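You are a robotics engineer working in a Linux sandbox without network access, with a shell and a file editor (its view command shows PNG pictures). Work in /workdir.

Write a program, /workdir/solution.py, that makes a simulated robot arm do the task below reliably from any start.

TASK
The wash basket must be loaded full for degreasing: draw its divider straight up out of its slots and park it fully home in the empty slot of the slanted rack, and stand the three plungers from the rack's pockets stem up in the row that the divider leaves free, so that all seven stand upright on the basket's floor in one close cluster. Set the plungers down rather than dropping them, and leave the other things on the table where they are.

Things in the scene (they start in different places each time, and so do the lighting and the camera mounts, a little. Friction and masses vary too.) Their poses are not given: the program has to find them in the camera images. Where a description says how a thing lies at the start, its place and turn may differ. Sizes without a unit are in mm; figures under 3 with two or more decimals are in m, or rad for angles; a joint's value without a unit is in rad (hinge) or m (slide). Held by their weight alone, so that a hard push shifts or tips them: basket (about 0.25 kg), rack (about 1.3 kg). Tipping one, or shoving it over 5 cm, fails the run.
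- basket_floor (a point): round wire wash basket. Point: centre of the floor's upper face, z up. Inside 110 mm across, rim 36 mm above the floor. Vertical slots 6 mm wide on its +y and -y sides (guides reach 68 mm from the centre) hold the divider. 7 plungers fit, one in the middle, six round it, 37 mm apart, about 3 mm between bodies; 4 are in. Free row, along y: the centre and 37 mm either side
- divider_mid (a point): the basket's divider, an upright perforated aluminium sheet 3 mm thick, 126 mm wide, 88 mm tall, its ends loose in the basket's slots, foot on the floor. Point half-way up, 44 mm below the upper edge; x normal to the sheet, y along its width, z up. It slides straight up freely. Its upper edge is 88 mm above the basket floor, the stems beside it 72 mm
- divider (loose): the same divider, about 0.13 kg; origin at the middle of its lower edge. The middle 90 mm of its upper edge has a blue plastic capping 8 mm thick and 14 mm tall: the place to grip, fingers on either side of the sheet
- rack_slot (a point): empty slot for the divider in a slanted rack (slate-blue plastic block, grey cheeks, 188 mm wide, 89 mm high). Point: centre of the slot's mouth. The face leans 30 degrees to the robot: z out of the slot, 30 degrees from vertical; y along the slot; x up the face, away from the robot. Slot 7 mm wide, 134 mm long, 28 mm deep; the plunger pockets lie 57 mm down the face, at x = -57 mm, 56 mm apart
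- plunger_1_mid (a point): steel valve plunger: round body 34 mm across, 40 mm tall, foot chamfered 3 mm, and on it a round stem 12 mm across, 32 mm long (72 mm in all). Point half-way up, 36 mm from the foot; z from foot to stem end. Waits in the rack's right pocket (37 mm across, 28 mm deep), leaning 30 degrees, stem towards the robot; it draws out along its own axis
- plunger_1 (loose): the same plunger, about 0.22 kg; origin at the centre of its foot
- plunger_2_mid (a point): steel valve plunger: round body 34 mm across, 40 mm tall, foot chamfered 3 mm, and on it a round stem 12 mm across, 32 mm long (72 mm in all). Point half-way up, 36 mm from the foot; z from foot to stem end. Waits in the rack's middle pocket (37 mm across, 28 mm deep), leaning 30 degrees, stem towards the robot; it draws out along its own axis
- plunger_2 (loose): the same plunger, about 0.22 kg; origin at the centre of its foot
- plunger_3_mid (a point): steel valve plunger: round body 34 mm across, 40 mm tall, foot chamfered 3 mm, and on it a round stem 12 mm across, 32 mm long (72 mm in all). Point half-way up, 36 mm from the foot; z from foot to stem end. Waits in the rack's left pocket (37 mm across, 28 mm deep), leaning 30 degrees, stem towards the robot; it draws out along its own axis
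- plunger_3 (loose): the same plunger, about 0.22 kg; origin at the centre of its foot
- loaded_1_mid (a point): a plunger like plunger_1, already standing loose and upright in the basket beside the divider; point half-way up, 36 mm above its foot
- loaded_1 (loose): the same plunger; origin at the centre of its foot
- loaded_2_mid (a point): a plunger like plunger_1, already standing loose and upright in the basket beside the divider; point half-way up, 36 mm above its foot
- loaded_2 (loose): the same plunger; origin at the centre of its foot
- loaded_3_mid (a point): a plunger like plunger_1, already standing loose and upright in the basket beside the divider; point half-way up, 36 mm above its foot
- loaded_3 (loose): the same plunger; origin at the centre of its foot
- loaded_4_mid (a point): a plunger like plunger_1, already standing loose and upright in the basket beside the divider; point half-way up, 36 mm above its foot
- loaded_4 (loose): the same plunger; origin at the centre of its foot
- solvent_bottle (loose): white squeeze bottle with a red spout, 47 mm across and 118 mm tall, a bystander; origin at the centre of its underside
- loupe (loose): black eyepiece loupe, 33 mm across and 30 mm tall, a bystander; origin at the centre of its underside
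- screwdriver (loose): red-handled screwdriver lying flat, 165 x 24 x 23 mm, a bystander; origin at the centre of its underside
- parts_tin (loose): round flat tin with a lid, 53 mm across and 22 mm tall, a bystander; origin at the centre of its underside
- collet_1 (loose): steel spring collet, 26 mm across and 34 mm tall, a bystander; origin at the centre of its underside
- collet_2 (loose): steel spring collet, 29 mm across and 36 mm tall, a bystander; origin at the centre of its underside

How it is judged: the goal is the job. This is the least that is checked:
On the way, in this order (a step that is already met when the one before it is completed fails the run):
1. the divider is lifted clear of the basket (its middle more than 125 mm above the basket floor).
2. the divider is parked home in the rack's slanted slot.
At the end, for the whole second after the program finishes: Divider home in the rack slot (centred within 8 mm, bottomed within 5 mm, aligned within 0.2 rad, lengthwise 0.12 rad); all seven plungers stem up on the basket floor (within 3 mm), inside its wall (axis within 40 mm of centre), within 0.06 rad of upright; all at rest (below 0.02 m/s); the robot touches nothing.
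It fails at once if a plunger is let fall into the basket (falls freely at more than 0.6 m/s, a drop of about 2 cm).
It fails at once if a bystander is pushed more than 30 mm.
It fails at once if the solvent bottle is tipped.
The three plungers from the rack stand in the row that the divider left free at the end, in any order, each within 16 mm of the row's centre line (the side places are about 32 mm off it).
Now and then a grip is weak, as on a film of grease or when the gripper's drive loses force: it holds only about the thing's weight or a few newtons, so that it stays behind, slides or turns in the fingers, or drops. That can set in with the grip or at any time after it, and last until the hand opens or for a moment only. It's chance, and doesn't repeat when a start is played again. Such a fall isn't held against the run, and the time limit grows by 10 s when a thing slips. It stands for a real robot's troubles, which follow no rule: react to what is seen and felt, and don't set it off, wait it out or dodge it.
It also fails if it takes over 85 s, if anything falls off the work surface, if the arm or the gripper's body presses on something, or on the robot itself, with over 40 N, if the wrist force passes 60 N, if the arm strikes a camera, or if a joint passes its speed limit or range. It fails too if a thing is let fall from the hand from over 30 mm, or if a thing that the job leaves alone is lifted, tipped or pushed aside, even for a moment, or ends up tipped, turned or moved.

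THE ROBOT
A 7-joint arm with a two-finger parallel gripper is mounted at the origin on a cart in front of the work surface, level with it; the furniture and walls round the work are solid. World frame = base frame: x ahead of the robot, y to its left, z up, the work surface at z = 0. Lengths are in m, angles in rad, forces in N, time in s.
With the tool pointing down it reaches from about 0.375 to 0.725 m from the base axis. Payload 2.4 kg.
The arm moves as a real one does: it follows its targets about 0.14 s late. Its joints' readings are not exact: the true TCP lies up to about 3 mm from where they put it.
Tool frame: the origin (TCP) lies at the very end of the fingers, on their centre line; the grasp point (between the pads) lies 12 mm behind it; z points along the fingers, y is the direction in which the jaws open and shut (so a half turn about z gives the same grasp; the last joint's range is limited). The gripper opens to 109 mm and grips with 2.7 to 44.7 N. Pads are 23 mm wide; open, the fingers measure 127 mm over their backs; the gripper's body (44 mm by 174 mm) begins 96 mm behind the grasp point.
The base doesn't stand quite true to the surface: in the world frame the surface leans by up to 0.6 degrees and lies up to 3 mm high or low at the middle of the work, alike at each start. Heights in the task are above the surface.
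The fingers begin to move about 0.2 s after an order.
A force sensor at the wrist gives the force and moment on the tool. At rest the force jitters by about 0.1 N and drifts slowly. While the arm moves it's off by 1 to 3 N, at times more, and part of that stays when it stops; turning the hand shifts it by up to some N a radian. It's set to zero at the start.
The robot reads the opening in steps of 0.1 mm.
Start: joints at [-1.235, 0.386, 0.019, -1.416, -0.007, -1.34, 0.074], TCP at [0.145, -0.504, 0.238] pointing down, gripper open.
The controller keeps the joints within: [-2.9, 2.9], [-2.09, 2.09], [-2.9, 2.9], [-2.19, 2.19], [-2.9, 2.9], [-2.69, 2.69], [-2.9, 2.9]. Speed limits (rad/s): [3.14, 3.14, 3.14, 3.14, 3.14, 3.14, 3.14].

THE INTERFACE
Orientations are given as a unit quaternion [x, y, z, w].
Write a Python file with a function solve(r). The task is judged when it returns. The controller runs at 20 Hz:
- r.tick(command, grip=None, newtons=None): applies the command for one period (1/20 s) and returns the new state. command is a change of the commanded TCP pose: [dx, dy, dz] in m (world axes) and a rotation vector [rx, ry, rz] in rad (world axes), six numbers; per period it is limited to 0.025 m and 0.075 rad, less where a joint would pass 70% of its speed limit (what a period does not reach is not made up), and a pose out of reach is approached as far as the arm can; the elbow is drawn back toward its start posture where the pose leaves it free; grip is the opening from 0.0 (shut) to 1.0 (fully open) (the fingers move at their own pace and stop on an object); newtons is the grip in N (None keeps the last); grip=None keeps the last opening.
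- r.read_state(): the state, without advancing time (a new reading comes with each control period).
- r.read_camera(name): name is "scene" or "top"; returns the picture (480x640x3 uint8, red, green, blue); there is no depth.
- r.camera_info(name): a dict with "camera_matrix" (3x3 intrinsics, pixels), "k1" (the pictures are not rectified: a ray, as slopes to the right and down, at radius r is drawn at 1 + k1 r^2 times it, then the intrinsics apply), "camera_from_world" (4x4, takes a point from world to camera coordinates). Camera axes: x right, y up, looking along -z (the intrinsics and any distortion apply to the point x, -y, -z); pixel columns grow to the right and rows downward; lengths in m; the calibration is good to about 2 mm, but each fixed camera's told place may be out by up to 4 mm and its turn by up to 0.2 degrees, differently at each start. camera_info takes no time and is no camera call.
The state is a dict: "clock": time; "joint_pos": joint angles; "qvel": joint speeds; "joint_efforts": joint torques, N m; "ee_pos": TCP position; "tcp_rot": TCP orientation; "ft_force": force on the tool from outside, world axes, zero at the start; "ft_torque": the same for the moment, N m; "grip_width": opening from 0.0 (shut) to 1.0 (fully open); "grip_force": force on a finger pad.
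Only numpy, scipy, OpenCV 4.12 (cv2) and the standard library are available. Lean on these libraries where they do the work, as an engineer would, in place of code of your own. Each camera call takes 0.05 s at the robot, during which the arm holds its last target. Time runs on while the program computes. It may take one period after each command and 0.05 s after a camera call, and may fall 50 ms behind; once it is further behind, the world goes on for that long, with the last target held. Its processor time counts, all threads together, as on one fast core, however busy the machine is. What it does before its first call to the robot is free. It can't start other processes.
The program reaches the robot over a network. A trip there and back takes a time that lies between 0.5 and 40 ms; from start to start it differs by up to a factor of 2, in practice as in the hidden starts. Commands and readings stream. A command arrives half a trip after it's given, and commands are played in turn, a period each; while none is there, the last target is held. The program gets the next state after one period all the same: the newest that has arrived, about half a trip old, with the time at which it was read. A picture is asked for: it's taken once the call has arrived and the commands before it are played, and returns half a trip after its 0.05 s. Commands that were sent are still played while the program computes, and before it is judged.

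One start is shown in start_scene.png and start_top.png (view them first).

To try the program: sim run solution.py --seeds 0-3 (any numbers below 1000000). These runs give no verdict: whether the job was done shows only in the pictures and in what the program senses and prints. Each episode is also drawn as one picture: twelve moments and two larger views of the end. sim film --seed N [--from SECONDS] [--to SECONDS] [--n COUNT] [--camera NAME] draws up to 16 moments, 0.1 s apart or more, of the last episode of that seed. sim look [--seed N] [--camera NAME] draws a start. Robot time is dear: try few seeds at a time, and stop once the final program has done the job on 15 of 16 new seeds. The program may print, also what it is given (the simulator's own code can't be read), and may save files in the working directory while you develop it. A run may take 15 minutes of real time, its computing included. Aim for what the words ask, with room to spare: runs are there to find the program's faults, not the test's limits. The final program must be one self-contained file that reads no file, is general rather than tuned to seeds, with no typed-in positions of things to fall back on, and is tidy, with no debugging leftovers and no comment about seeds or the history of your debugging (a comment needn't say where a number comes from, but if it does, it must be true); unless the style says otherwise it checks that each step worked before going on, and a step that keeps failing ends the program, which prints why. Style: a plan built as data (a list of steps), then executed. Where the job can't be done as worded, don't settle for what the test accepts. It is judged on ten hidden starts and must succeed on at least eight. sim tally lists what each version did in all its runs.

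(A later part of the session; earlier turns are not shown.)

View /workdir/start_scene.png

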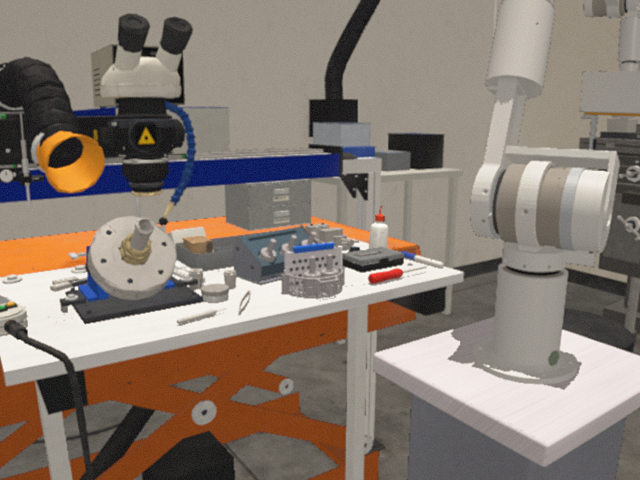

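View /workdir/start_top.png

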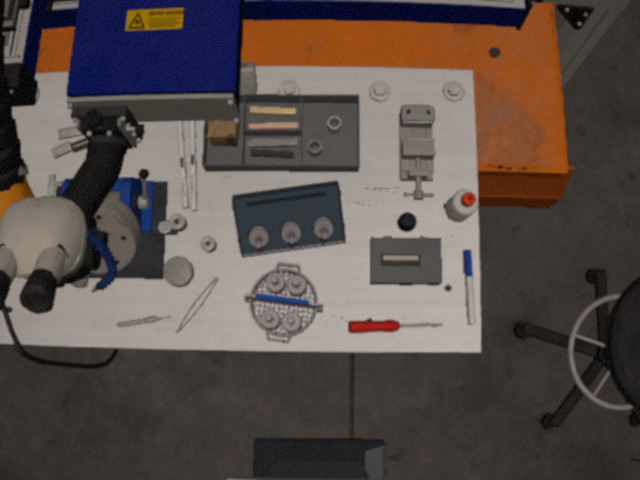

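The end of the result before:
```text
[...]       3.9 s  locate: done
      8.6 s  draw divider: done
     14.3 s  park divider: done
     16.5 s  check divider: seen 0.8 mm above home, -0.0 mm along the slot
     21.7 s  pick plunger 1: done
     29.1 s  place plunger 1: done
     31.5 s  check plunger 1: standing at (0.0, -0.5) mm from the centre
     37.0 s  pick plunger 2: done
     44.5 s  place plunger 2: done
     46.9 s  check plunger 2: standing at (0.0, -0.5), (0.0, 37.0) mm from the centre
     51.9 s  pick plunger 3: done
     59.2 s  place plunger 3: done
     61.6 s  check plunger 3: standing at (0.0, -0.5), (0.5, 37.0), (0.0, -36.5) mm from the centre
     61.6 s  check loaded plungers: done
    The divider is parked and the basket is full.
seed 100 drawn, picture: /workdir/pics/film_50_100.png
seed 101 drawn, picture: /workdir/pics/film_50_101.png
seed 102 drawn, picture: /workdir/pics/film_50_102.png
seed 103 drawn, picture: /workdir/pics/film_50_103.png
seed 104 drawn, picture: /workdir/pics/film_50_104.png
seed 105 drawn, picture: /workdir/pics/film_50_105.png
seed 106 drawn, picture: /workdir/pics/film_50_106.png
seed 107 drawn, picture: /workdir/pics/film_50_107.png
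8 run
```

```bash
cd /workdir && cat solution.py
```

```bash
cd /workdir && sim tally; ls pics | tail -20
```

```text
"""Load the wash basket: park its divider in the rack, then stand three plungers in the free row.

The cameras are first aligned with the arm by looking at the hand. Things are then located by
fitting their outlines to the pictures, and every insertion is guarded by the wrist force.
Poses are 4x4 matrices in the world frame; lengths are in m.
"""
import itertools
from collections import Counter, namedtuple
from functools import partial

import cv2
import numpy as np
from scipy.optimize import minimize
from scipy.spatial.distance import cdist
from scipy.spatial.transform import Rotation

cv2.setNumThreads(1)

MM = 0.001
PERIOD = 0.05
ATTEMPTS = 3

# Basket and divider
FLOOR_HEIGHT = 3 * MM
BASKET_RADIUS = 55 * MM
PITCH = 37 * MM
LOADED = [(x * 32 * MM, y * PITCH / 2) for x in (-1, 1) for y in (-1, 1)]
CENTRE = (0, 0)
ROW = [CENTRE, (0, 36 * MM), (0, -36 * MM)]     # the outer two half-way between centre plunger and wall
DIVIDER_HEIGHT, CAPPING_HEIGHT, CAPPING_THICKNESS = 88 * MM, 81 * MM, 8 * MM
# Rack
SLANT = np.radians(30)
SLOT_HEIGHT = 75.5 * MM     # of the slot's mouth, above the basket's floor
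DEPTH = 28 * MM             # of the slot and of the pockets
SLOT_PLAY = 0.15            # angle by which the parked divider leans in the slot
POCKETS = [(-58 * MM, y * 56 * MM) for y in (0, 1, -1)]
# Plunger
BODY_RADIUS, BODY_HEIGHT = 17 * MM, 40 * MM
STEM_RADIUS, PLUNGER_HEIGHT = 6 * MM, 72 * MM
# Hand
REACH = (0.375, 0.725)
STROKE = 109 * MM
GRIP_FORCE, LIGHT_GRIP_FORCE = 42.0, 3.0
TURN_RATE = 1.3
STEM_GRIP_HEIGHT = 61 * MM
PICK_LEAN = np.radians(10)          # the elbow's range keeps the hand from leaning as far as the pockets
STEM_ANGLE = SLANT - PICK_LEAN
PLACE_HEADING = np.radians(-100)    # in which the scene camera looks along the jaws and sees any slip


class StepFailed(Exception):
    """A step's check showed that it did not work."""


class Hopeless(StepFailed):
    """A failure that trying again will not mend."""


# ---------------------------------------------------------------- geometry

def shift(x=0.0, y=0.0, z=0.0):
    pose = np.eye(4)
    pose[:3, 3] = x, y, z
    return pose


def turn(axis, angle):
    pose = np.eye(4)
    pose[:3, :3] = Rotation.from_euler(axis, angle).as_matrix()
    return pose


def apply(pose, points):
    return np.asarray(points) @ pose[:3, :3].T + pose[:3, 3]


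def moved(pose, x, y, z=0.0, yaw=0.0):
    """`pose` shifted along the world's axes and turned about the vertical through its origin."""
    result = turn('z', yaw) @ pose
    result[:3, 3] = pose[:3, 3] + (x, y, z)
    return result


def about(height, motion):
    """`motion` carried out about the point at `height` on the z axis."""
    return shift(z=height) @ motion @ shift(z=-height)


def heading(pose):
    return np.arctan2(-pose[0, 1], pose[1, 1])


def rotation_between(start, end):
    return Rotation.from_matrix(end[:3, :3] @ start[:3, :3].T).as_rotvec()


def box(x, y, z):
    """Corners of a box, from its ranges in mm."""
    return np.array(list(itertools.product(x, y, z))) * MM


def cylinder(radius, *heights):
    angles = np.linspace(0, 2 * np.pi, 24, endpoint=False)
    return np.array([(radius * np.cos(a), radius * np.sin(a), z) for z in heights for a in angles])


inv = np.linalg.inv
UP = np.array([0.0, 0.0, 1.0])
JAWS_ALONG_Y = turn('x', np.pi)
JAWS_ALONG_X = turn('z', np.pi / 2) @ JAWS_ALONG_Y
DIVIDER_GRIP = shift(z=DIVIDER_HEIGHT - 38 * MM) @ JAWS_ALONG_X

# Convex shapes as the cameras see them, each in the frame of the thing it belongs to
CAPPING = np.vstack([box((-3.5, 3.5), (-44, 44), (79, 85)), box((-1, 1), (-44, 44), (76, 88))])
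SHEET = box((-1.5, 1.5), (-63, 63), (0, 80))
SLOT_MOUTH = box((-3.5, 3.5), (-67, 67), (0,))
STEM = cylinder(STEM_RADIUS, BODY_HEIGHT, PLUNGER_HEIGHT)
BODY = cylinder(BODY_RADIUS, 2 * MM, BODY_HEIGHT)
BODY_ABOVE_POCKET = cylinder(BODY_RADIUS, DEPTH, BODY_HEIGHT)
PLUNGER_FACES = [cylinder(16 * MM, BODY_HEIGHT), cylinder(STEM_RADIUS, PLUNGER_HEIGHT)]
HAND_BODY = box((-22, 22), (-87, 87), (-194, -108))


def plunger_grip(angle):
    """The hand's pose on a plunger's stem, its fingers at `angle` to the stem."""
    return shift(z=STEM_GRIP_HEIGHT) @ turn('y', angle) @ shift(z=-12 * MM) @ JAWS_ALONG_Y


def fingers(opening):
    half = opening / MM / 2
    return [box((-11.5, 11.5), (s * half, s * (half + 9)), (-108, 0)) for s in (-1, 1)]


# ---------------------------------------------------------------- vision

class Camera:
    def __init__(self, robot, name):
        self.robot, self.name = robot, name
        info = robot.camera_info(name)
        self.matrix = np.array(info['camera_matrix'], float)
        self.k1 = info['k1']
        self.from_world = np.diag([1.0, -1, -1, 1]) @ np.array(info['camera_from_world'])
        self.position = inv(self.from_world)[:3, 3]

    def picture(self, frames=2):
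        return np.mean([self.robot.read_camera(self.name) for _ in range(frames)], 0, dtype=np.float32)

    def project(self, points):
        local = apply(self.from_world, points)
        slope = local[..., :2] / local[..., 2:]
        slope = slope * (1 + self.k1 * (slope ** 2).sum(-1, keepdims=True))
        return slope * np.diag(self.matrix)[:2] + self.matrix[:2, 2]

    def on_plane(self, pixels, height):
        slopes = cv2.undistortPoints(np.asarray(pixels, float).reshape(-1, 1, 2), self.matrix,
                                     np.array([self.k1, 0, 0, 0])).reshape(-1, 2)
        rays = np.c_[slopes, np.ones(len(slopes))] @ self.from_world[:3, :3]
        return self.position + rays * ((height - self.position[2]) / rays[:, 2:])


def brightness(picture):
    return picture.mean(2)


def blueness(picture):
    return np.maximum(picture[..., 2] - picture[..., 0] - 10, 0)


def change(picture, background):
    """High where `picture` differs from `background`, with edges unbiased by the size of the difference."""
    difference = np.linalg.norm(cv2.GaussianBlur(picture - background, (0, 0), 0.5), axis=2)
    kernel = np.ones((5, 5), np.uint8)
    difference = cv2.morphologyEx(difference, cv2.MORPH_CLOSE, kernel)
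    return 100 * np.clip(difference / np.maximum(cv2.dilate(difference, kernel[:3, :3]), 20) * 1.4 - 0.3, 0, 1)


def gradient(image):
    return np.dstack([cv2.Sobel(image, -1, *order, scale=1 / 8) for order in ((1, 0), (0, 1))])


def contour(camera, pose, parts, hidden_by=(), keep=None):
    """Pairs of close points along the outline of a thing's convex `parts`, as seen with it at `pose`.

    `hidden_by` are convex bodies in front of it, in world coordinates; `keep` selects among the points.
    """
    shapes = [camera.project(points).astype(np.float32)
              for points in [apply(pose, part) for part in parts] + list(hidden_by)]
    hulls = [cv2.convexHull(shape) for shape in shapes]
    samples = []
    for i, (part, shape) in enumerate(zip(parts, shapes)):
        ring = cv2.convexHull(shape, returnPoints=False).ravel()
        ring = np.r_[ring, ring[0]]
        way = np.r_[0, np.cumsum(np.linalg.norm(np.diff(shape[ring], axis=0), axis=1))]
        steps = np.arange(0.6, way[-1] - 0.1, 1.2)[:, None] + (0, 0.02)
        pairs = np.dstack([np.interp(steps, way, values) for values in part[ring].T])
        for pair, pixel in zip(pairs, camera.project(apply(pose, pairs[:, 0]))):
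            covered = any(cv2.pointPolygonTest(hull, tuple(pixel), True) > -0.5
                          for j, hull in enumerate(hulls) if j != i)
            if not covered and (keep is None or keep(pair[0])):
                samples.append(pair)
    return np.reshape(samples, (-1, 2, 3))


def read_along(camera, image, pairs, offsets):
    """Values of `image` at pairs of close world points, and the pairs' directions in the picture.

    Rows belong to the pairs, columns to the pixel `offsets` by which they are all shifted.
    """
    pixels = camera.project(pairs)
    along = pixels[:, 1:] - pixels[:, :1]
    along = (along / np.linalg.norm(along, axis=2, keepdims=True)).astype(np.float32)
    return cv2.remap(image, (pixels[:, :1] + offsets).astype(np.float32), None, cv2.INTER_LINEAR), along


class Outline:
    """A thing's `contour` in one image, and how well it follows the image's edges at nearby poses.

    A one-channel image must be higher inside the thing than around it; in a colour one any edge counts.
    """

    def __init__(self, camera, image, pose, parts, hidden_by=(), keep=None):
        self.camera, self.gradient = camera, gradient(image)
        self.samples = contour(camera, pose, parts, hidden_by, keep)

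    def strength(self, pose, offset=(0, 0)):
        values, along = read_along(self.camera, self.gradient, apply(pose, self.samples), [offset])
        gx, gy = np.split(values, 2, axis=2)
        inward = (gy * along[..., :1] - gx * along[..., 1:])[:, 0]
        return np.arcsinh((inward[:, 0] if inward.shape[1] == 1 else np.sqrt((inward ** 2).mean(1))) / 4)


class Newcomer:
    """Evidence, in one camera, of a plunger that is in `picture` but was not in the one `before`."""

    def __init__(self, camera, picture, before):
        self.camera = camera
        difference = np.linalg.norm(cv2.GaussianBlur(picture - before, (0, 0), 0.7), axis=2)
        self.changed = np.clip((difference - 3) / 5, 0, 1)
        shading = 100 * cv2.GaussianBlur(np.log(brightness(picture) + 10), (0, 0), 0.5)
        self.layers = np.dstack([gradient(shading), self.changed, cv2.dilate(self.changed, np.ones((3, 3)))])

    def scorer(self, pose, stem_only=False):
        """A score for poses near `pose`: new, clean edges around a new surface that is even along its axis."""
        camera, stem = self.camera, [apply(pose, STEM)]
        eye = apply(inv(pose), camera.position)
        edges = [contour(camera, pose, [STEM], keep=lambda point: point[2] > BODY_HEIGHT + 3 * MM)]
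        if not stem_only:
            edges += [contour(camera, pose, [BODY], stem),
                      contour(camera, pose, PLUNGER_FACES[:1], stem, keep=lambda point: point[:2] @ eye[:2] > 0)]
        edges = np.concatenate(edges)
        mantle = np.array([(radius * np.sqrt(1 - u * u), radius * u, z * MM)
                           for radius, count, heights in ((BODY_RADIUS, 9, range(6, 36, 3)),
                                                          (STEM_RADIUS, 3, range(46, 69, 3)))
                           for u in np.linspace(-0.75, 0.75, count) for z in heights])
        mantle = apply(turn('z', np.arctan2(eye[1], eye[0])), mantle)[:, None] + [(0, 0, 0), (0, 0, 0.1 * MM)]
        mantle_weight = 0.0 if stem_only else 0.6 * np.hypot(*eye[:2]) / np.linalg.norm(eye)

        def read(pairs, offsets):
            values, along = read_along(camera, self.layers, pairs, offsets)
            gx, gy, changed, near_change = np.moveaxis(values, 2, 0)
            tx, ty = np.moveaxis(along, 2, 0)
            return np.abs(gy * tx - gx * ty), np.abs(gx * tx + gy * ty), changed, near_change

        def score(trial, offsets=((0, 0),)):
            across, along, _, near_change = read(apply(trial, edges), offsets)
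            total = (near_change * np.tanh((across - 1.5 * along) / 3).clip(-0.3, 1) - 0.15).sum(0)
            _, along, changed, _ = read(apply(trial, mantle), offsets)
            return total + mantle_weight * (changed - 0.5 - 1.2 * np.tanh(along / 4)).sum(0)

        return score


def maximise(score, steps, reach):
    """Best parameters near zero: a grid of +-`reach` `steps` on each, then a simplex search."""
    steps = np.array(steps, float)

    def cost(u):
        return -score(*(steps * u))

    start = np.array(min(itertools.product(*(range(-n, n + 1) for n in reach)), key=cost), float)
    simplex = start + np.vstack([np.zeros(len(steps)), 0.5 * np.eye(len(steps))])
    best = minimize(cost, start, method='Nelder-Mead',
                    options={'initial_simplex': simplex, 'xatol': 0.03, 'fatol': 1e-3})
    return steps * best.x, -best.fun


def fit_pose(outlines, pose_of, steps, reach):
    """The pose out of the family `pose_of` at which the outlines fit best, and their mean strength."""
    def score(*parameters):
        pose = pose_of(*parameters)
        return np.concatenate([outline.strength(pose) for outline in outlines]).mean()

    parameters, strength = maximise(score, steps, reach)
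    return pose_of(*parameters), strength


def simplest_fit(outlines, families):
    """Fit ever freer families of poses; a freer one is believed only if it fits clearly better."""
    pose, strength = fit_pose(outlines, *families[0])
    for family in families[1:]:
        other, other_strength = fit_pose(outlines, *family)
        if other_strength > strength + 0.3:
            pose, strength = other, other_strength
    return pose


def find_blob(camera, masks, height, length, width, name):
    """Level frame, y along the long side, of the patch in any of `masks` that best has the given size."""
    found = []
    for mask in masks:
        mask = cv2.morphologyEx(mask.astype(np.uint8), cv2.MORPH_OPEN, np.ones((3, 3)))
        for border in cv2.findContours(mask, cv2.RETR_EXTERNAL, cv2.CHAIN_APPROX_NONE)[0]:
            if len(border) < 60:
                continue
            points = (camera.on_plane(border, height)[:, :2] / MM).astype(np.float32)
            centre, size, angle = cv2.minAreaRect(points)
            misfit = np.hypot(max(size) * MM - length, min(size) * MM - width) / length
            misfit += 0.2 * (1 - cv2.contourArea(points) / max(size[0] * size[1], 1))
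            yaw = np.radians(angle + 90 * (size[0] > size[1]))
            if REACH[0] < np.hypot(*centre) * MM < REACH[1]:
                found.append((misfit, shift(*np.multiply(centre, MM), height)
                              @ turn('z', (yaw + np.pi / 2) % np.pi - np.pi / 2)))
    misfit, pose = min(found, key=lambda f: f[0], default=(np.inf, None))
    if misfit > 0.25:
        raise StepFailed(f'the {name} is not in the picture')
    return pose


# ---------------------------------------------------------------- arm

class Arm:
    def __init__(self, robot):
        self.robot = robot
        self.state = robot.read_state()
        self.target = self.pose
        self.opening, self.grip_force = STROKE, GRIP_FORCE
        self.held_width = 0.0

    @property
    def pose(self):
        pose = shift(*self.state['ee_pos'])
        pose[:3, :3] = Rotation.from_quat(self.state['tcp_rot']).as_matrix()
        return pose

    @property
    def width(self):
        return self.state['grip_width'] * STROKE

    @property
    def firm(self):
        return self.state['grip_force'] > 0.9 * GRIP_FORCE

    def tick(self, target=None):
        target = self.target if target is None else target
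        command = np.r_[target[:3, 3] - self.target[:3, 3], rotation_between(self.target, target)]
        self.state = self.robot.tick(command, self.opening / STROKE, self.grip_force)
        self.target = target
        if self.width < 0.5 * self.held_width:
            self.held_width = 0.0
            raise StepFailed('it slipped out of the fingers')
< truncated lines 361-649 >
...mean([window(plan_view, spot, radius) for spot in LOADED], 0)
        disc = cv2.getStructuringElement(cv2.MORPH_ELLIPSE, template.shape)
        likeness = cv2.matchTemplate(plan_view, template, cv2.TM_CCOEFF_NORMED, mask=disc)
        for spot in spots:
            _, best, _, where = cv2.minMaxLoc(window(likeness, spot, reach))
            yield spot, best, np.array(spot) + (np.array(where[::-1]) - reach) * scale

    def plungers_in_rack(self):
        """The poses of the plungers that wait in their pockets."""
        grey, poses = brightness(self.pictures[self.top]), []
        for pocket in POCKETS:
            seat = self.slot @ shift(*pocket, -DEPTH)
            outline = Outline(self.top, grey, seat, [BODY_ABOVE_POCKET, STEM])
            pose, strength = fit_pose([outline], lambda x, y: seat @ shift(x, y), (1.5 * MM, 1.5 * MM), (2, 2))
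            if strength > 0.9 and np.linalg.norm((pose - seat)[:3, 3]) < 6 * MM:
                poses.append(pose)
        return poses

    def guess_fallen_plunger(self, evidence):
        """Poses at which a plunger may rest on the table or the basket's floor, the likeliest first."""
        mask = (cv2.blur(evidence.changed, (9, 9)) > 0.6).astype(np.uint8)
        rack_face = self.top.project(apply(self.slot, box((-82, 20), (-94, 94), (0, 12))))
        cv2.fillConvexPoly(mask, cv2.convexHull(rack_face.astype(np.int32)), 0)
        pixels = np.argwhere(mask)[::2, ::-1].astype(float)
        if len(pixels):
            spots = apply(inv(self.basket), self.top.on_plane(pixels, 25 * MM))[:, :2]
            taken = LOADED + list(self.standing.values())
            pixels = pixels[(np.linalg.norm(spots, axis=1) < 0.2) & (cdist(spots, taken).min(1) > 22 * MM)]
        if not len(pixels):
            return []
        guesses = []
        for tilt in np.radians(np.arange(0, 91, 15)):
            height = self.basket[2, 3] + BODY_HEIGHT / 2 * np.cos(tilt) + (BODY_RADIUS - 1 * MM) * np.sin(tilt)
            centre = self.top.on_plane(np.median(pixels, 0), height)[0]
            for bearing in np.linspace(0, 2 * np.pi, 1 + int(30 * np.sin(tilt)), endpoint=False):
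                pose = shift(*centre) @ turn('z', bearing) @ turn('y', tilt) @ shift(z=-BODY_HEIGHT / 2)
                scores = evidence.scorer(pose)(pose, pixels - self.top.project(centre))
                best = self.top.on_plane(pixels[scores.argmax()], height)[0]
                guesses.append((scores.max(), moved(pose, *best - centre)))
        return [pose for _, pose in sorted(guesses, key=lambda guess: -guess[0])]

    def find_fallen_plunger(self):
        """Search what has changed in and around the basket for a plunger at any tilt."""
        top, side = (Newcomer(camera, picture, self.reference[camera]) for camera, picture in self.pictures.items())
        fits = []
        for guess in self.guess_fallen_plunger(top)[:8]:
            sight = self.top.position - guess[:3, 3]
            scorers = top.scorer(guess), side.scorer(guess, stem_only=True)

            def pose_of(x, y, lift, roll, pitch):
                return (moved(guess, *sight / sight[2] * abs(lift) + (x, y, 0))
                        @ about(BODY_HEIGHT / 2, turn('x', roll) @ turn('y', pitch)))

            parameters, score = maximise(lambda *p: sum(s(pose_of(*p))[0] for s in scorers) - 0.6 * abs(p[2]) / MM,
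                                         (2 * MM, 2 * MM, 8 * MM, 0.12, 0.12), (0, 0, 3, 1, 1))
            fits.append((score, pose_of(*parameters)))
        score, pose = max(fits, key=lambda f: f[0], default=(0, None))
        if score < 15:
            raise Hopeless('the fallen plunger is not to be seen')
        return pose

    def see_held_divider(self):
        """Where the divider really is: the leaning hand droops a little, and it may have slipped."""
        hand = self.arm.pose
        expected = hand @ inv(DIVIDER_GRIP)
        side, top = self.side.picture(), self.top.picture()
        in_front = [apply(hand, finger) for finger in fingers(self.arm.width)]
        outlines = [Outline(self.side, blueness(side), expected, [CAPPING], in_front),
                    Outline(self.side, side, expected, [SHEET], keep=lambda point: point[2] < 70 * MM),
                    Outline(self.top, brightness(top), expected, [SHEET], [apply(hand, HAND_BODY)],
                            keep=lambda point: point[2] < 60 * MM)]

        def slipped(x, y, slide=0.0, tilt=0.0):
            return expected @ about(CAPPING_HEIGHT, turn('x', tilt) @ shift(x, y, -abs(slide)))

        steps = (1.5 * MM, 2 * MM, 3 * MM, 0.06)
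        return simplest_fit(outlines, [(slipped, steps[:2], (1, 1)), (slipped, steps[:3], (0, 1, 12)),
                                       (slipped, steps, (0, 0, 12, 6))])

    def see_held_plunger(self):
        """Where the plunger really is: the leaning hand droops a little, and it may have slipped."""
        hand = self.arm.pose
        expected = hand @ inv(plunger_grip(self.stem_angle))
        image = change(self.side.picture(3), self.pictures[self.side])
        outlines = [Outline(self.side, image, expected, [BODY], keep=lambda point: point[2] < 37 * MM)]

        def slipped(x, slide=0.0, tilt=0.0):
            return expected @ about(STEM_GRIP_HEIGHT, turn('y', tilt) @ shift(x, 0, -abs(slide)))

        steps = (1.5 * MM, 3 * MM, 0.06)
        return simplest_fit(outlines, [(slipped, steps[:1], (2,)), (slipped, steps[:2], (2, 8)),
                                       (slipped, steps, (0, 8, 10))])

    # -- the divider

    def draw_divider(self):
        """Draw it out of the basket, or out of the rack's slot if it did not get home there."""
        arm, grip, axis = self.arm, self.divider @ DIVIDER_GRIP, self.divider[:3, 2]
        in_basket = axis[2] > 0.95
        arm.opening, lift = (22 * MM, 105 * MM) if in_basket else (36 * MM, 40 * MM)
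        arm.move(grip @ shift(z=-50 * MM), via=np.r_[grip[:2, 3], max(arm.target[2, 3], grip[2, 3] + 50 * MM)])
        arm.settle()
        arm.move(grip, speed=0.08, guard=6.0)
        arm.settle()
        arm.draw_out(CAPPING_THICKNESS, axis, lift, 0.12, guided=lift)

    def park_divider(self):
        arm = self.arm
        above = self.slot @ shift(z=25 * MM) @ DIVIDER_GRIP
        arm.move(above, via=(arm.target + above)[:3, 3] / 2 + (0, 0, 35 * MM), speed=0.25)
        arm.settle()
        grip = inv(self.see_held_divider()) @ arm.pose
        across = self.slot[:3, 0]
        arm.insert(self.slot @ shift(z=-DEPTH) @ grip, self.slot[:3, 2], DEPTH,
                   [across * offset * MM for offset in (2.5, -2.5, 5, -5)])
        arm.jaws(30 * MM)
        return describe_slip(DIVIDER_GRIP, grip)

    def see_divider_near(self, seat):
        """The divider's pose relative to `seat`, or None if it is not there."""
        outlines = [Outline(camera, blueness(picture), seat, [CAPPING]) for camera, picture in self.pictures.items()]
        pose, strength = fit_pose(
            outlines, lambda lean, y, z, tilt: seat @ shift(0, y, z) @ turn('y', lean) @ turn('x', tilt),
            (0.04, 3 * MM, 3 * MM, 0.04), (2, 1, 3, 0))
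        return inv(seat) @ pose if strength > 1.5 else None

    def check_divider(self):
        self.step_aside_and_photograph()
        self.locate_basket()
        home = self.slot @ shift(z=-DEPTH)
        offset = self.see_divider_near(home @ shift(x=2 * MM) @ turn('y', -SLOT_PLAY))
        if offset is None:
            offset = self.see_divider_near(self.basket)
            if offset is None:
                raise Hopeless('the divider stands neither in the rack nor in the basket')
            self.divider = self.basket @ offset
            raise StepFailed('the divider is still in the basket')
        if offset[2, 3] > 4.5 * MM:
            self.divider = home @ shift(0, *offset[1:3, 3])
            raise StepFailed('the divider is not home in the slot')
        self.reference, self.waiting = self.pictures, self.plungers_in_rack()
        return f'seen {offset[2, 3] / MM:.1f} mm above home, {offset[1, 3] / MM:.1f} mm along the slot'

    # -- the plungers

    def pick_plunger(self):
        if self.fallen is not None:
            self.pick_fallen_plunger()
            return
        if not self.waiting:
            raise Hopeless('no plunger is seen in the rack')
        arm, plunger = self.arm, self.waiting[0]
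        self.stem_angle = STEM_ANGLE
        grip = plunger @ plunger_grip(STEM_ANGLE)
        arm.opening = 28 * MM
        arm.move(grip @ shift(z=-40 * MM), via=grip[:3, 3] + (0, 0, 0.13))
        arm.settle()
        arm.move(grip, speed=0.08, guard=6.0)
        arm.settle()
        arm.draw_out(2 * STEM_RADIUS, plunger[:3, 2], 36 * MM, 0.08, guided=26 * MM)

    def finger_room(self, hand):
        """How far the open fingertips stay from the basket's wall and the plungers in it, up to 3 mm."""
        corners = np.vstack(fingers(self.arm.opening))
        tips = apply(inv(self.basket) @ hand, corners[corners[:, 2] == 0])[:, :2]
        radii = np.linalg.norm(tips, axis=1)
        return min(3 * MM, max(BASKET_RADIUS - radii.max(), radii.min() - BASKET_RADIUS),
                   cdist(tips, LOADED + list(self.standing.values())).min() - BODY_RADIUS)

    def pick_fallen_plunger(self):
        """Take it by the stem from above. A lying one is raised in a light grip, so that it swings upright."""
        arm, axis = self.arm, self.fallen[:3, 2]
        yaw = (np.arctan2(axis[1], axis[0]) + np.pi / 2) % np.pi - np.pi / 2
        tilt = np.arctan2(axis[:2] @ (np.cos(yaw), np.sin(yaw)), axis[2])
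        lean = np.clip(tilt + STEM_ANGLE, -PICK_LEAN, PICK_LEAN) if abs(tilt) < np.radians(70) else 0.0
        self.stem_angle = lean - tilt
        plunger = shift(*self.fallen[:3, 3]) @ turn('z', yaw) @ turn('y', tilt)
        arm.opening = 19 * MM if self.fallen[2, 2] < 0.5 else 26 * MM
        grip = max((plunger @ shift(z=offset * MM) @ plunger_grip(self.stem_angle)
                    for offset in ((0,) if lean else (0, 2, -2, 4, -4, 6, -6, 8))), key=self.finger_room)
        arm.move(grip @ shift(z=grip[2, 3] - 0.14), via=np.r_[grip[:2, 3], 0.2])
        arm.settle()
        way = max(25 * MM, 55 * MM - grip[2, 3])
        arm.move(grip @ shift(z=-way), speed=0.1, guard=6.0)
        arm.settle()
        if arm.feel(grip[:3, 2], way, 0.03, arm.force(), 3.0) is not None:
            arm.move(arm.target @ shift(z=-1.5 * MM))
        if abs(self.stem_angle) > np.radians(40):
            arm.swing_up(2 * STEM_RADIUS, (UP - axis) * 50 * MM)
            self.stem_angle = np.copysign(STEM_ANGLE, self.stem_angle)
            arm.move(moved(arm.target, 0, 0, 0.15 - arm.target[2, 3]), speed=0.12, guard=9.0)
        else:
            arm.draw_out(2 * STEM_RADIUS, UP, 0.15 - arm.target[2, 3], 0.1, guided=0.0)

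    def place_plunger(self):
        arm = self.arm
        place = next(spot for spot in ROW if spot not in self.standing)
        aim = np.add(place, (0, self.standing.get(CENTRE, CENTRE)[1] / 2))
        yaw = PLACE_HEADING + np.pi * (self.stem_angle < 0)
        spot = shift(*apply(self.basket, (*aim, 0))) @ turn('z', yaw)
        above, grip = shift(z=108 * MM) @ spot, plunger_grip(self.stem_angle)
        if abs(heading(arm.target @ inv(grip)) - yaw) > np.pi / 4:
            arm.move(above @ turn('z', -0.75 * yaw) @ grip, via=np.r_[arm.target[:2, 3], above[2, 3] + 65 * MM])
        arm.move(above @ grip)
        arm.settle()
        foot = self.see_held_plunger()
        grip = inv(foot) @ arm.pose
        if np.linalg.norm((foot - above)[:2, 3]) > 5 * MM:
            arm.move(shift(z=90 * MM) @ spot @ grip)
        arm.insert(spot @ grip, UP, BODY_HEIGHT,
                   [spot[:3, :2] @ offset * MM for offset in ((0, 3.5), (0, -3.5), (3.5, 0), (-3.5, 0))])
        arm.jaws(21 * MM)
        self.standing[place] = aim
        return describe_slip(plunger_grip(self.stem_angle), grip)

    def check_row(self, count):
        self.step_aside_and_photograph()
        self.locate_basket()
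        # A plunger that was felt to reach the floor needs less proof than one that fell into its place.
        self.standing = {place: found for place, likeness, found in self.match_plungers(ROW)
                         if (likeness > 0.3 if place in self.standing
                             else likeness > 0.8 and np.linalg.norm(found - place) < 4 * MM)}
        self.waiting, self.fallen = self.plungers_in_rack(), None
        if len(self.standing) >= count:
            self.reference = self.pictures
            spots = ', '.join(f'({x / MM:.1f}, {y / MM:.1f})' for x, y in self.standing.values())
            return f'standing at {spots} mm from the centre'
        if len(self.standing) + len(self.waiting) >= len(ROW):
            raise StepFailed('the plunger is still in the rack')
        self.fallen = self.find_fallen_plunger()
        raise StepFailed('a plunger has fallen')

    def check_loaded(self):
        if any(likeness < 0.3 for _, likeness, _ in self.match_plungers(LOADED)):
            raise Hopeless('one of the four plungers that were already loaded is not seen standing')


# ---------------------------------------------------------------- plan

Step = namedtuple('Step', 'name action fallback')


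def build_plan():
    """The steps in order. After a failure that leaves the hand empty, the plan goes on at `fallback`."""
    plan = [Step('survey', Job.survey, 'survey'),
            Step('align cameras', Job.align_cameras, 'align cameras'),
            Step('locate', Job.locate, 'locate'),
            Step('draw divider', Job.draw_divider, 'check divider'),
            Step('park divider', Job.park_divider, 'check divider'),
            Step('check divider', Job.check_divider, 'draw divider')]
    for n in (1, 2, 3):
        plan += [Step(f'pick plunger {n}', Job.pick_plunger, f'check plunger {n}'),
                 Step(f'place plunger {n}', Job.place_plunger, f'check plunger {n}'),
                 Step(f'check plunger {n}', partial(Job.check_row, count=n), f'pick plunger {n}')]
    return plan + [Step('check loaded plungers', Job.check_loaded, 'check loaded plungers')]


def solve(r):
    job, plan, failures = Job(r), build_plan(), Counter()
    names = [step.name for step in plan]
    index = 0
    while index < len(plan):
        step = plan[index]
        try:
            outcome = step.action(job) or 'done'
            print(f"{job.arm.state['clock']:5.1f} s  {step.name}: {outcome}")
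            index += 1
        except StepFailed as reason:
            print(f"{job.arm.state['clock']:5.1f} s  {step.name}: {reason}")
            failures[step.name] += 1
            if isinstance(reason, Hopeless) or failures[step.name] == ATTEMPTS:
                print(f'Stopped at "{step.name}": {reason}.')
                return
            if not job.arm.held_width:
                index = names.index(step.fallback)
    print('The divider is parked and the basket is full.')
```

```text
versions 1-13: 31 runs
version 14, dev_25.py: 1 runs, on seeds 25; peak wrist force 0 N, highest fall 0 mm, largest shift of a thing to be left alone 0 mm
version 15, dev_26.py: 1 runs, on seeds 26; peak wrist force 15 N, highest fall 0 mm, largest shift of a thing to be left alone 0 mm
version 16, dev_27.py: 1 runs, on seeds 27; peak wrist force 8 N, highest fall 0 mm, largest shift of a thing to be left alone 0 mm
version 17, dev_20.py: 1 runs, on seeds 20; peak wrist force 32 N, highest fall 73 mm, largest shift of a thing to be left alone 0 mm
version 18, dev_21.py: 1 runs, on seeds 21; peak wrist force 19 N, highest fall 69 mm, largest shift of a thing to be left alone 0 mm
version 19, dev_22.py: 1 runs, on seeds 22; peak wrist force 46 N, highest fall 62 mm, largest shift of a thing to be left alone 0 mm
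version 20, dev_25.py: 1 runs, on seeds 25; peak wrist force 7 N, highest fall 82 mm, largest shift of a thing to be left alone 0 mm
version 21, dev_21.py: 1 runs, on seeds 21; peak wrist force 6 N, highest fall 66 mm, largest shift of a thing to be left alone 0 mm
version 22, dev_22.py: 1 runs, on seeds 22; peak wrist force 9 N, highest fall 60 mm, largest shift of a thing to be left alone 0 mm
version 23, dev_28.py: 1 runs, on seeds 28; peak wrist force 9 N, highest fall 16 mm, largest shift of a thing to be left alone 0 mm
version 24, dev_29.py: 1 runs, on seeds 29; peak wrist force 10 N, highest fall 82 mm, largest shift of a thing to be left alone 0 mm
version 25, solution.py as it stands: 8 runs, on seeds 100-107; peak wrist force 12 N, highest fall 0 mm, largest shift of a thing to be left alone 0 mm
film_37_22.png
film_38_25.png
film_39_21.png
film_40_22.png
film_41_28.png
film_42_29.png
film_50_100.png
film_50_101.png
film_50_102.png
film_50_103.png
film_50_104.png
film_50_105.png
film_50_106.png
film_50_107.png
film_5_0.png
film_7_1.png
film_7_2.png
film_9_1.png
film_9_2.png
look_1.png
```

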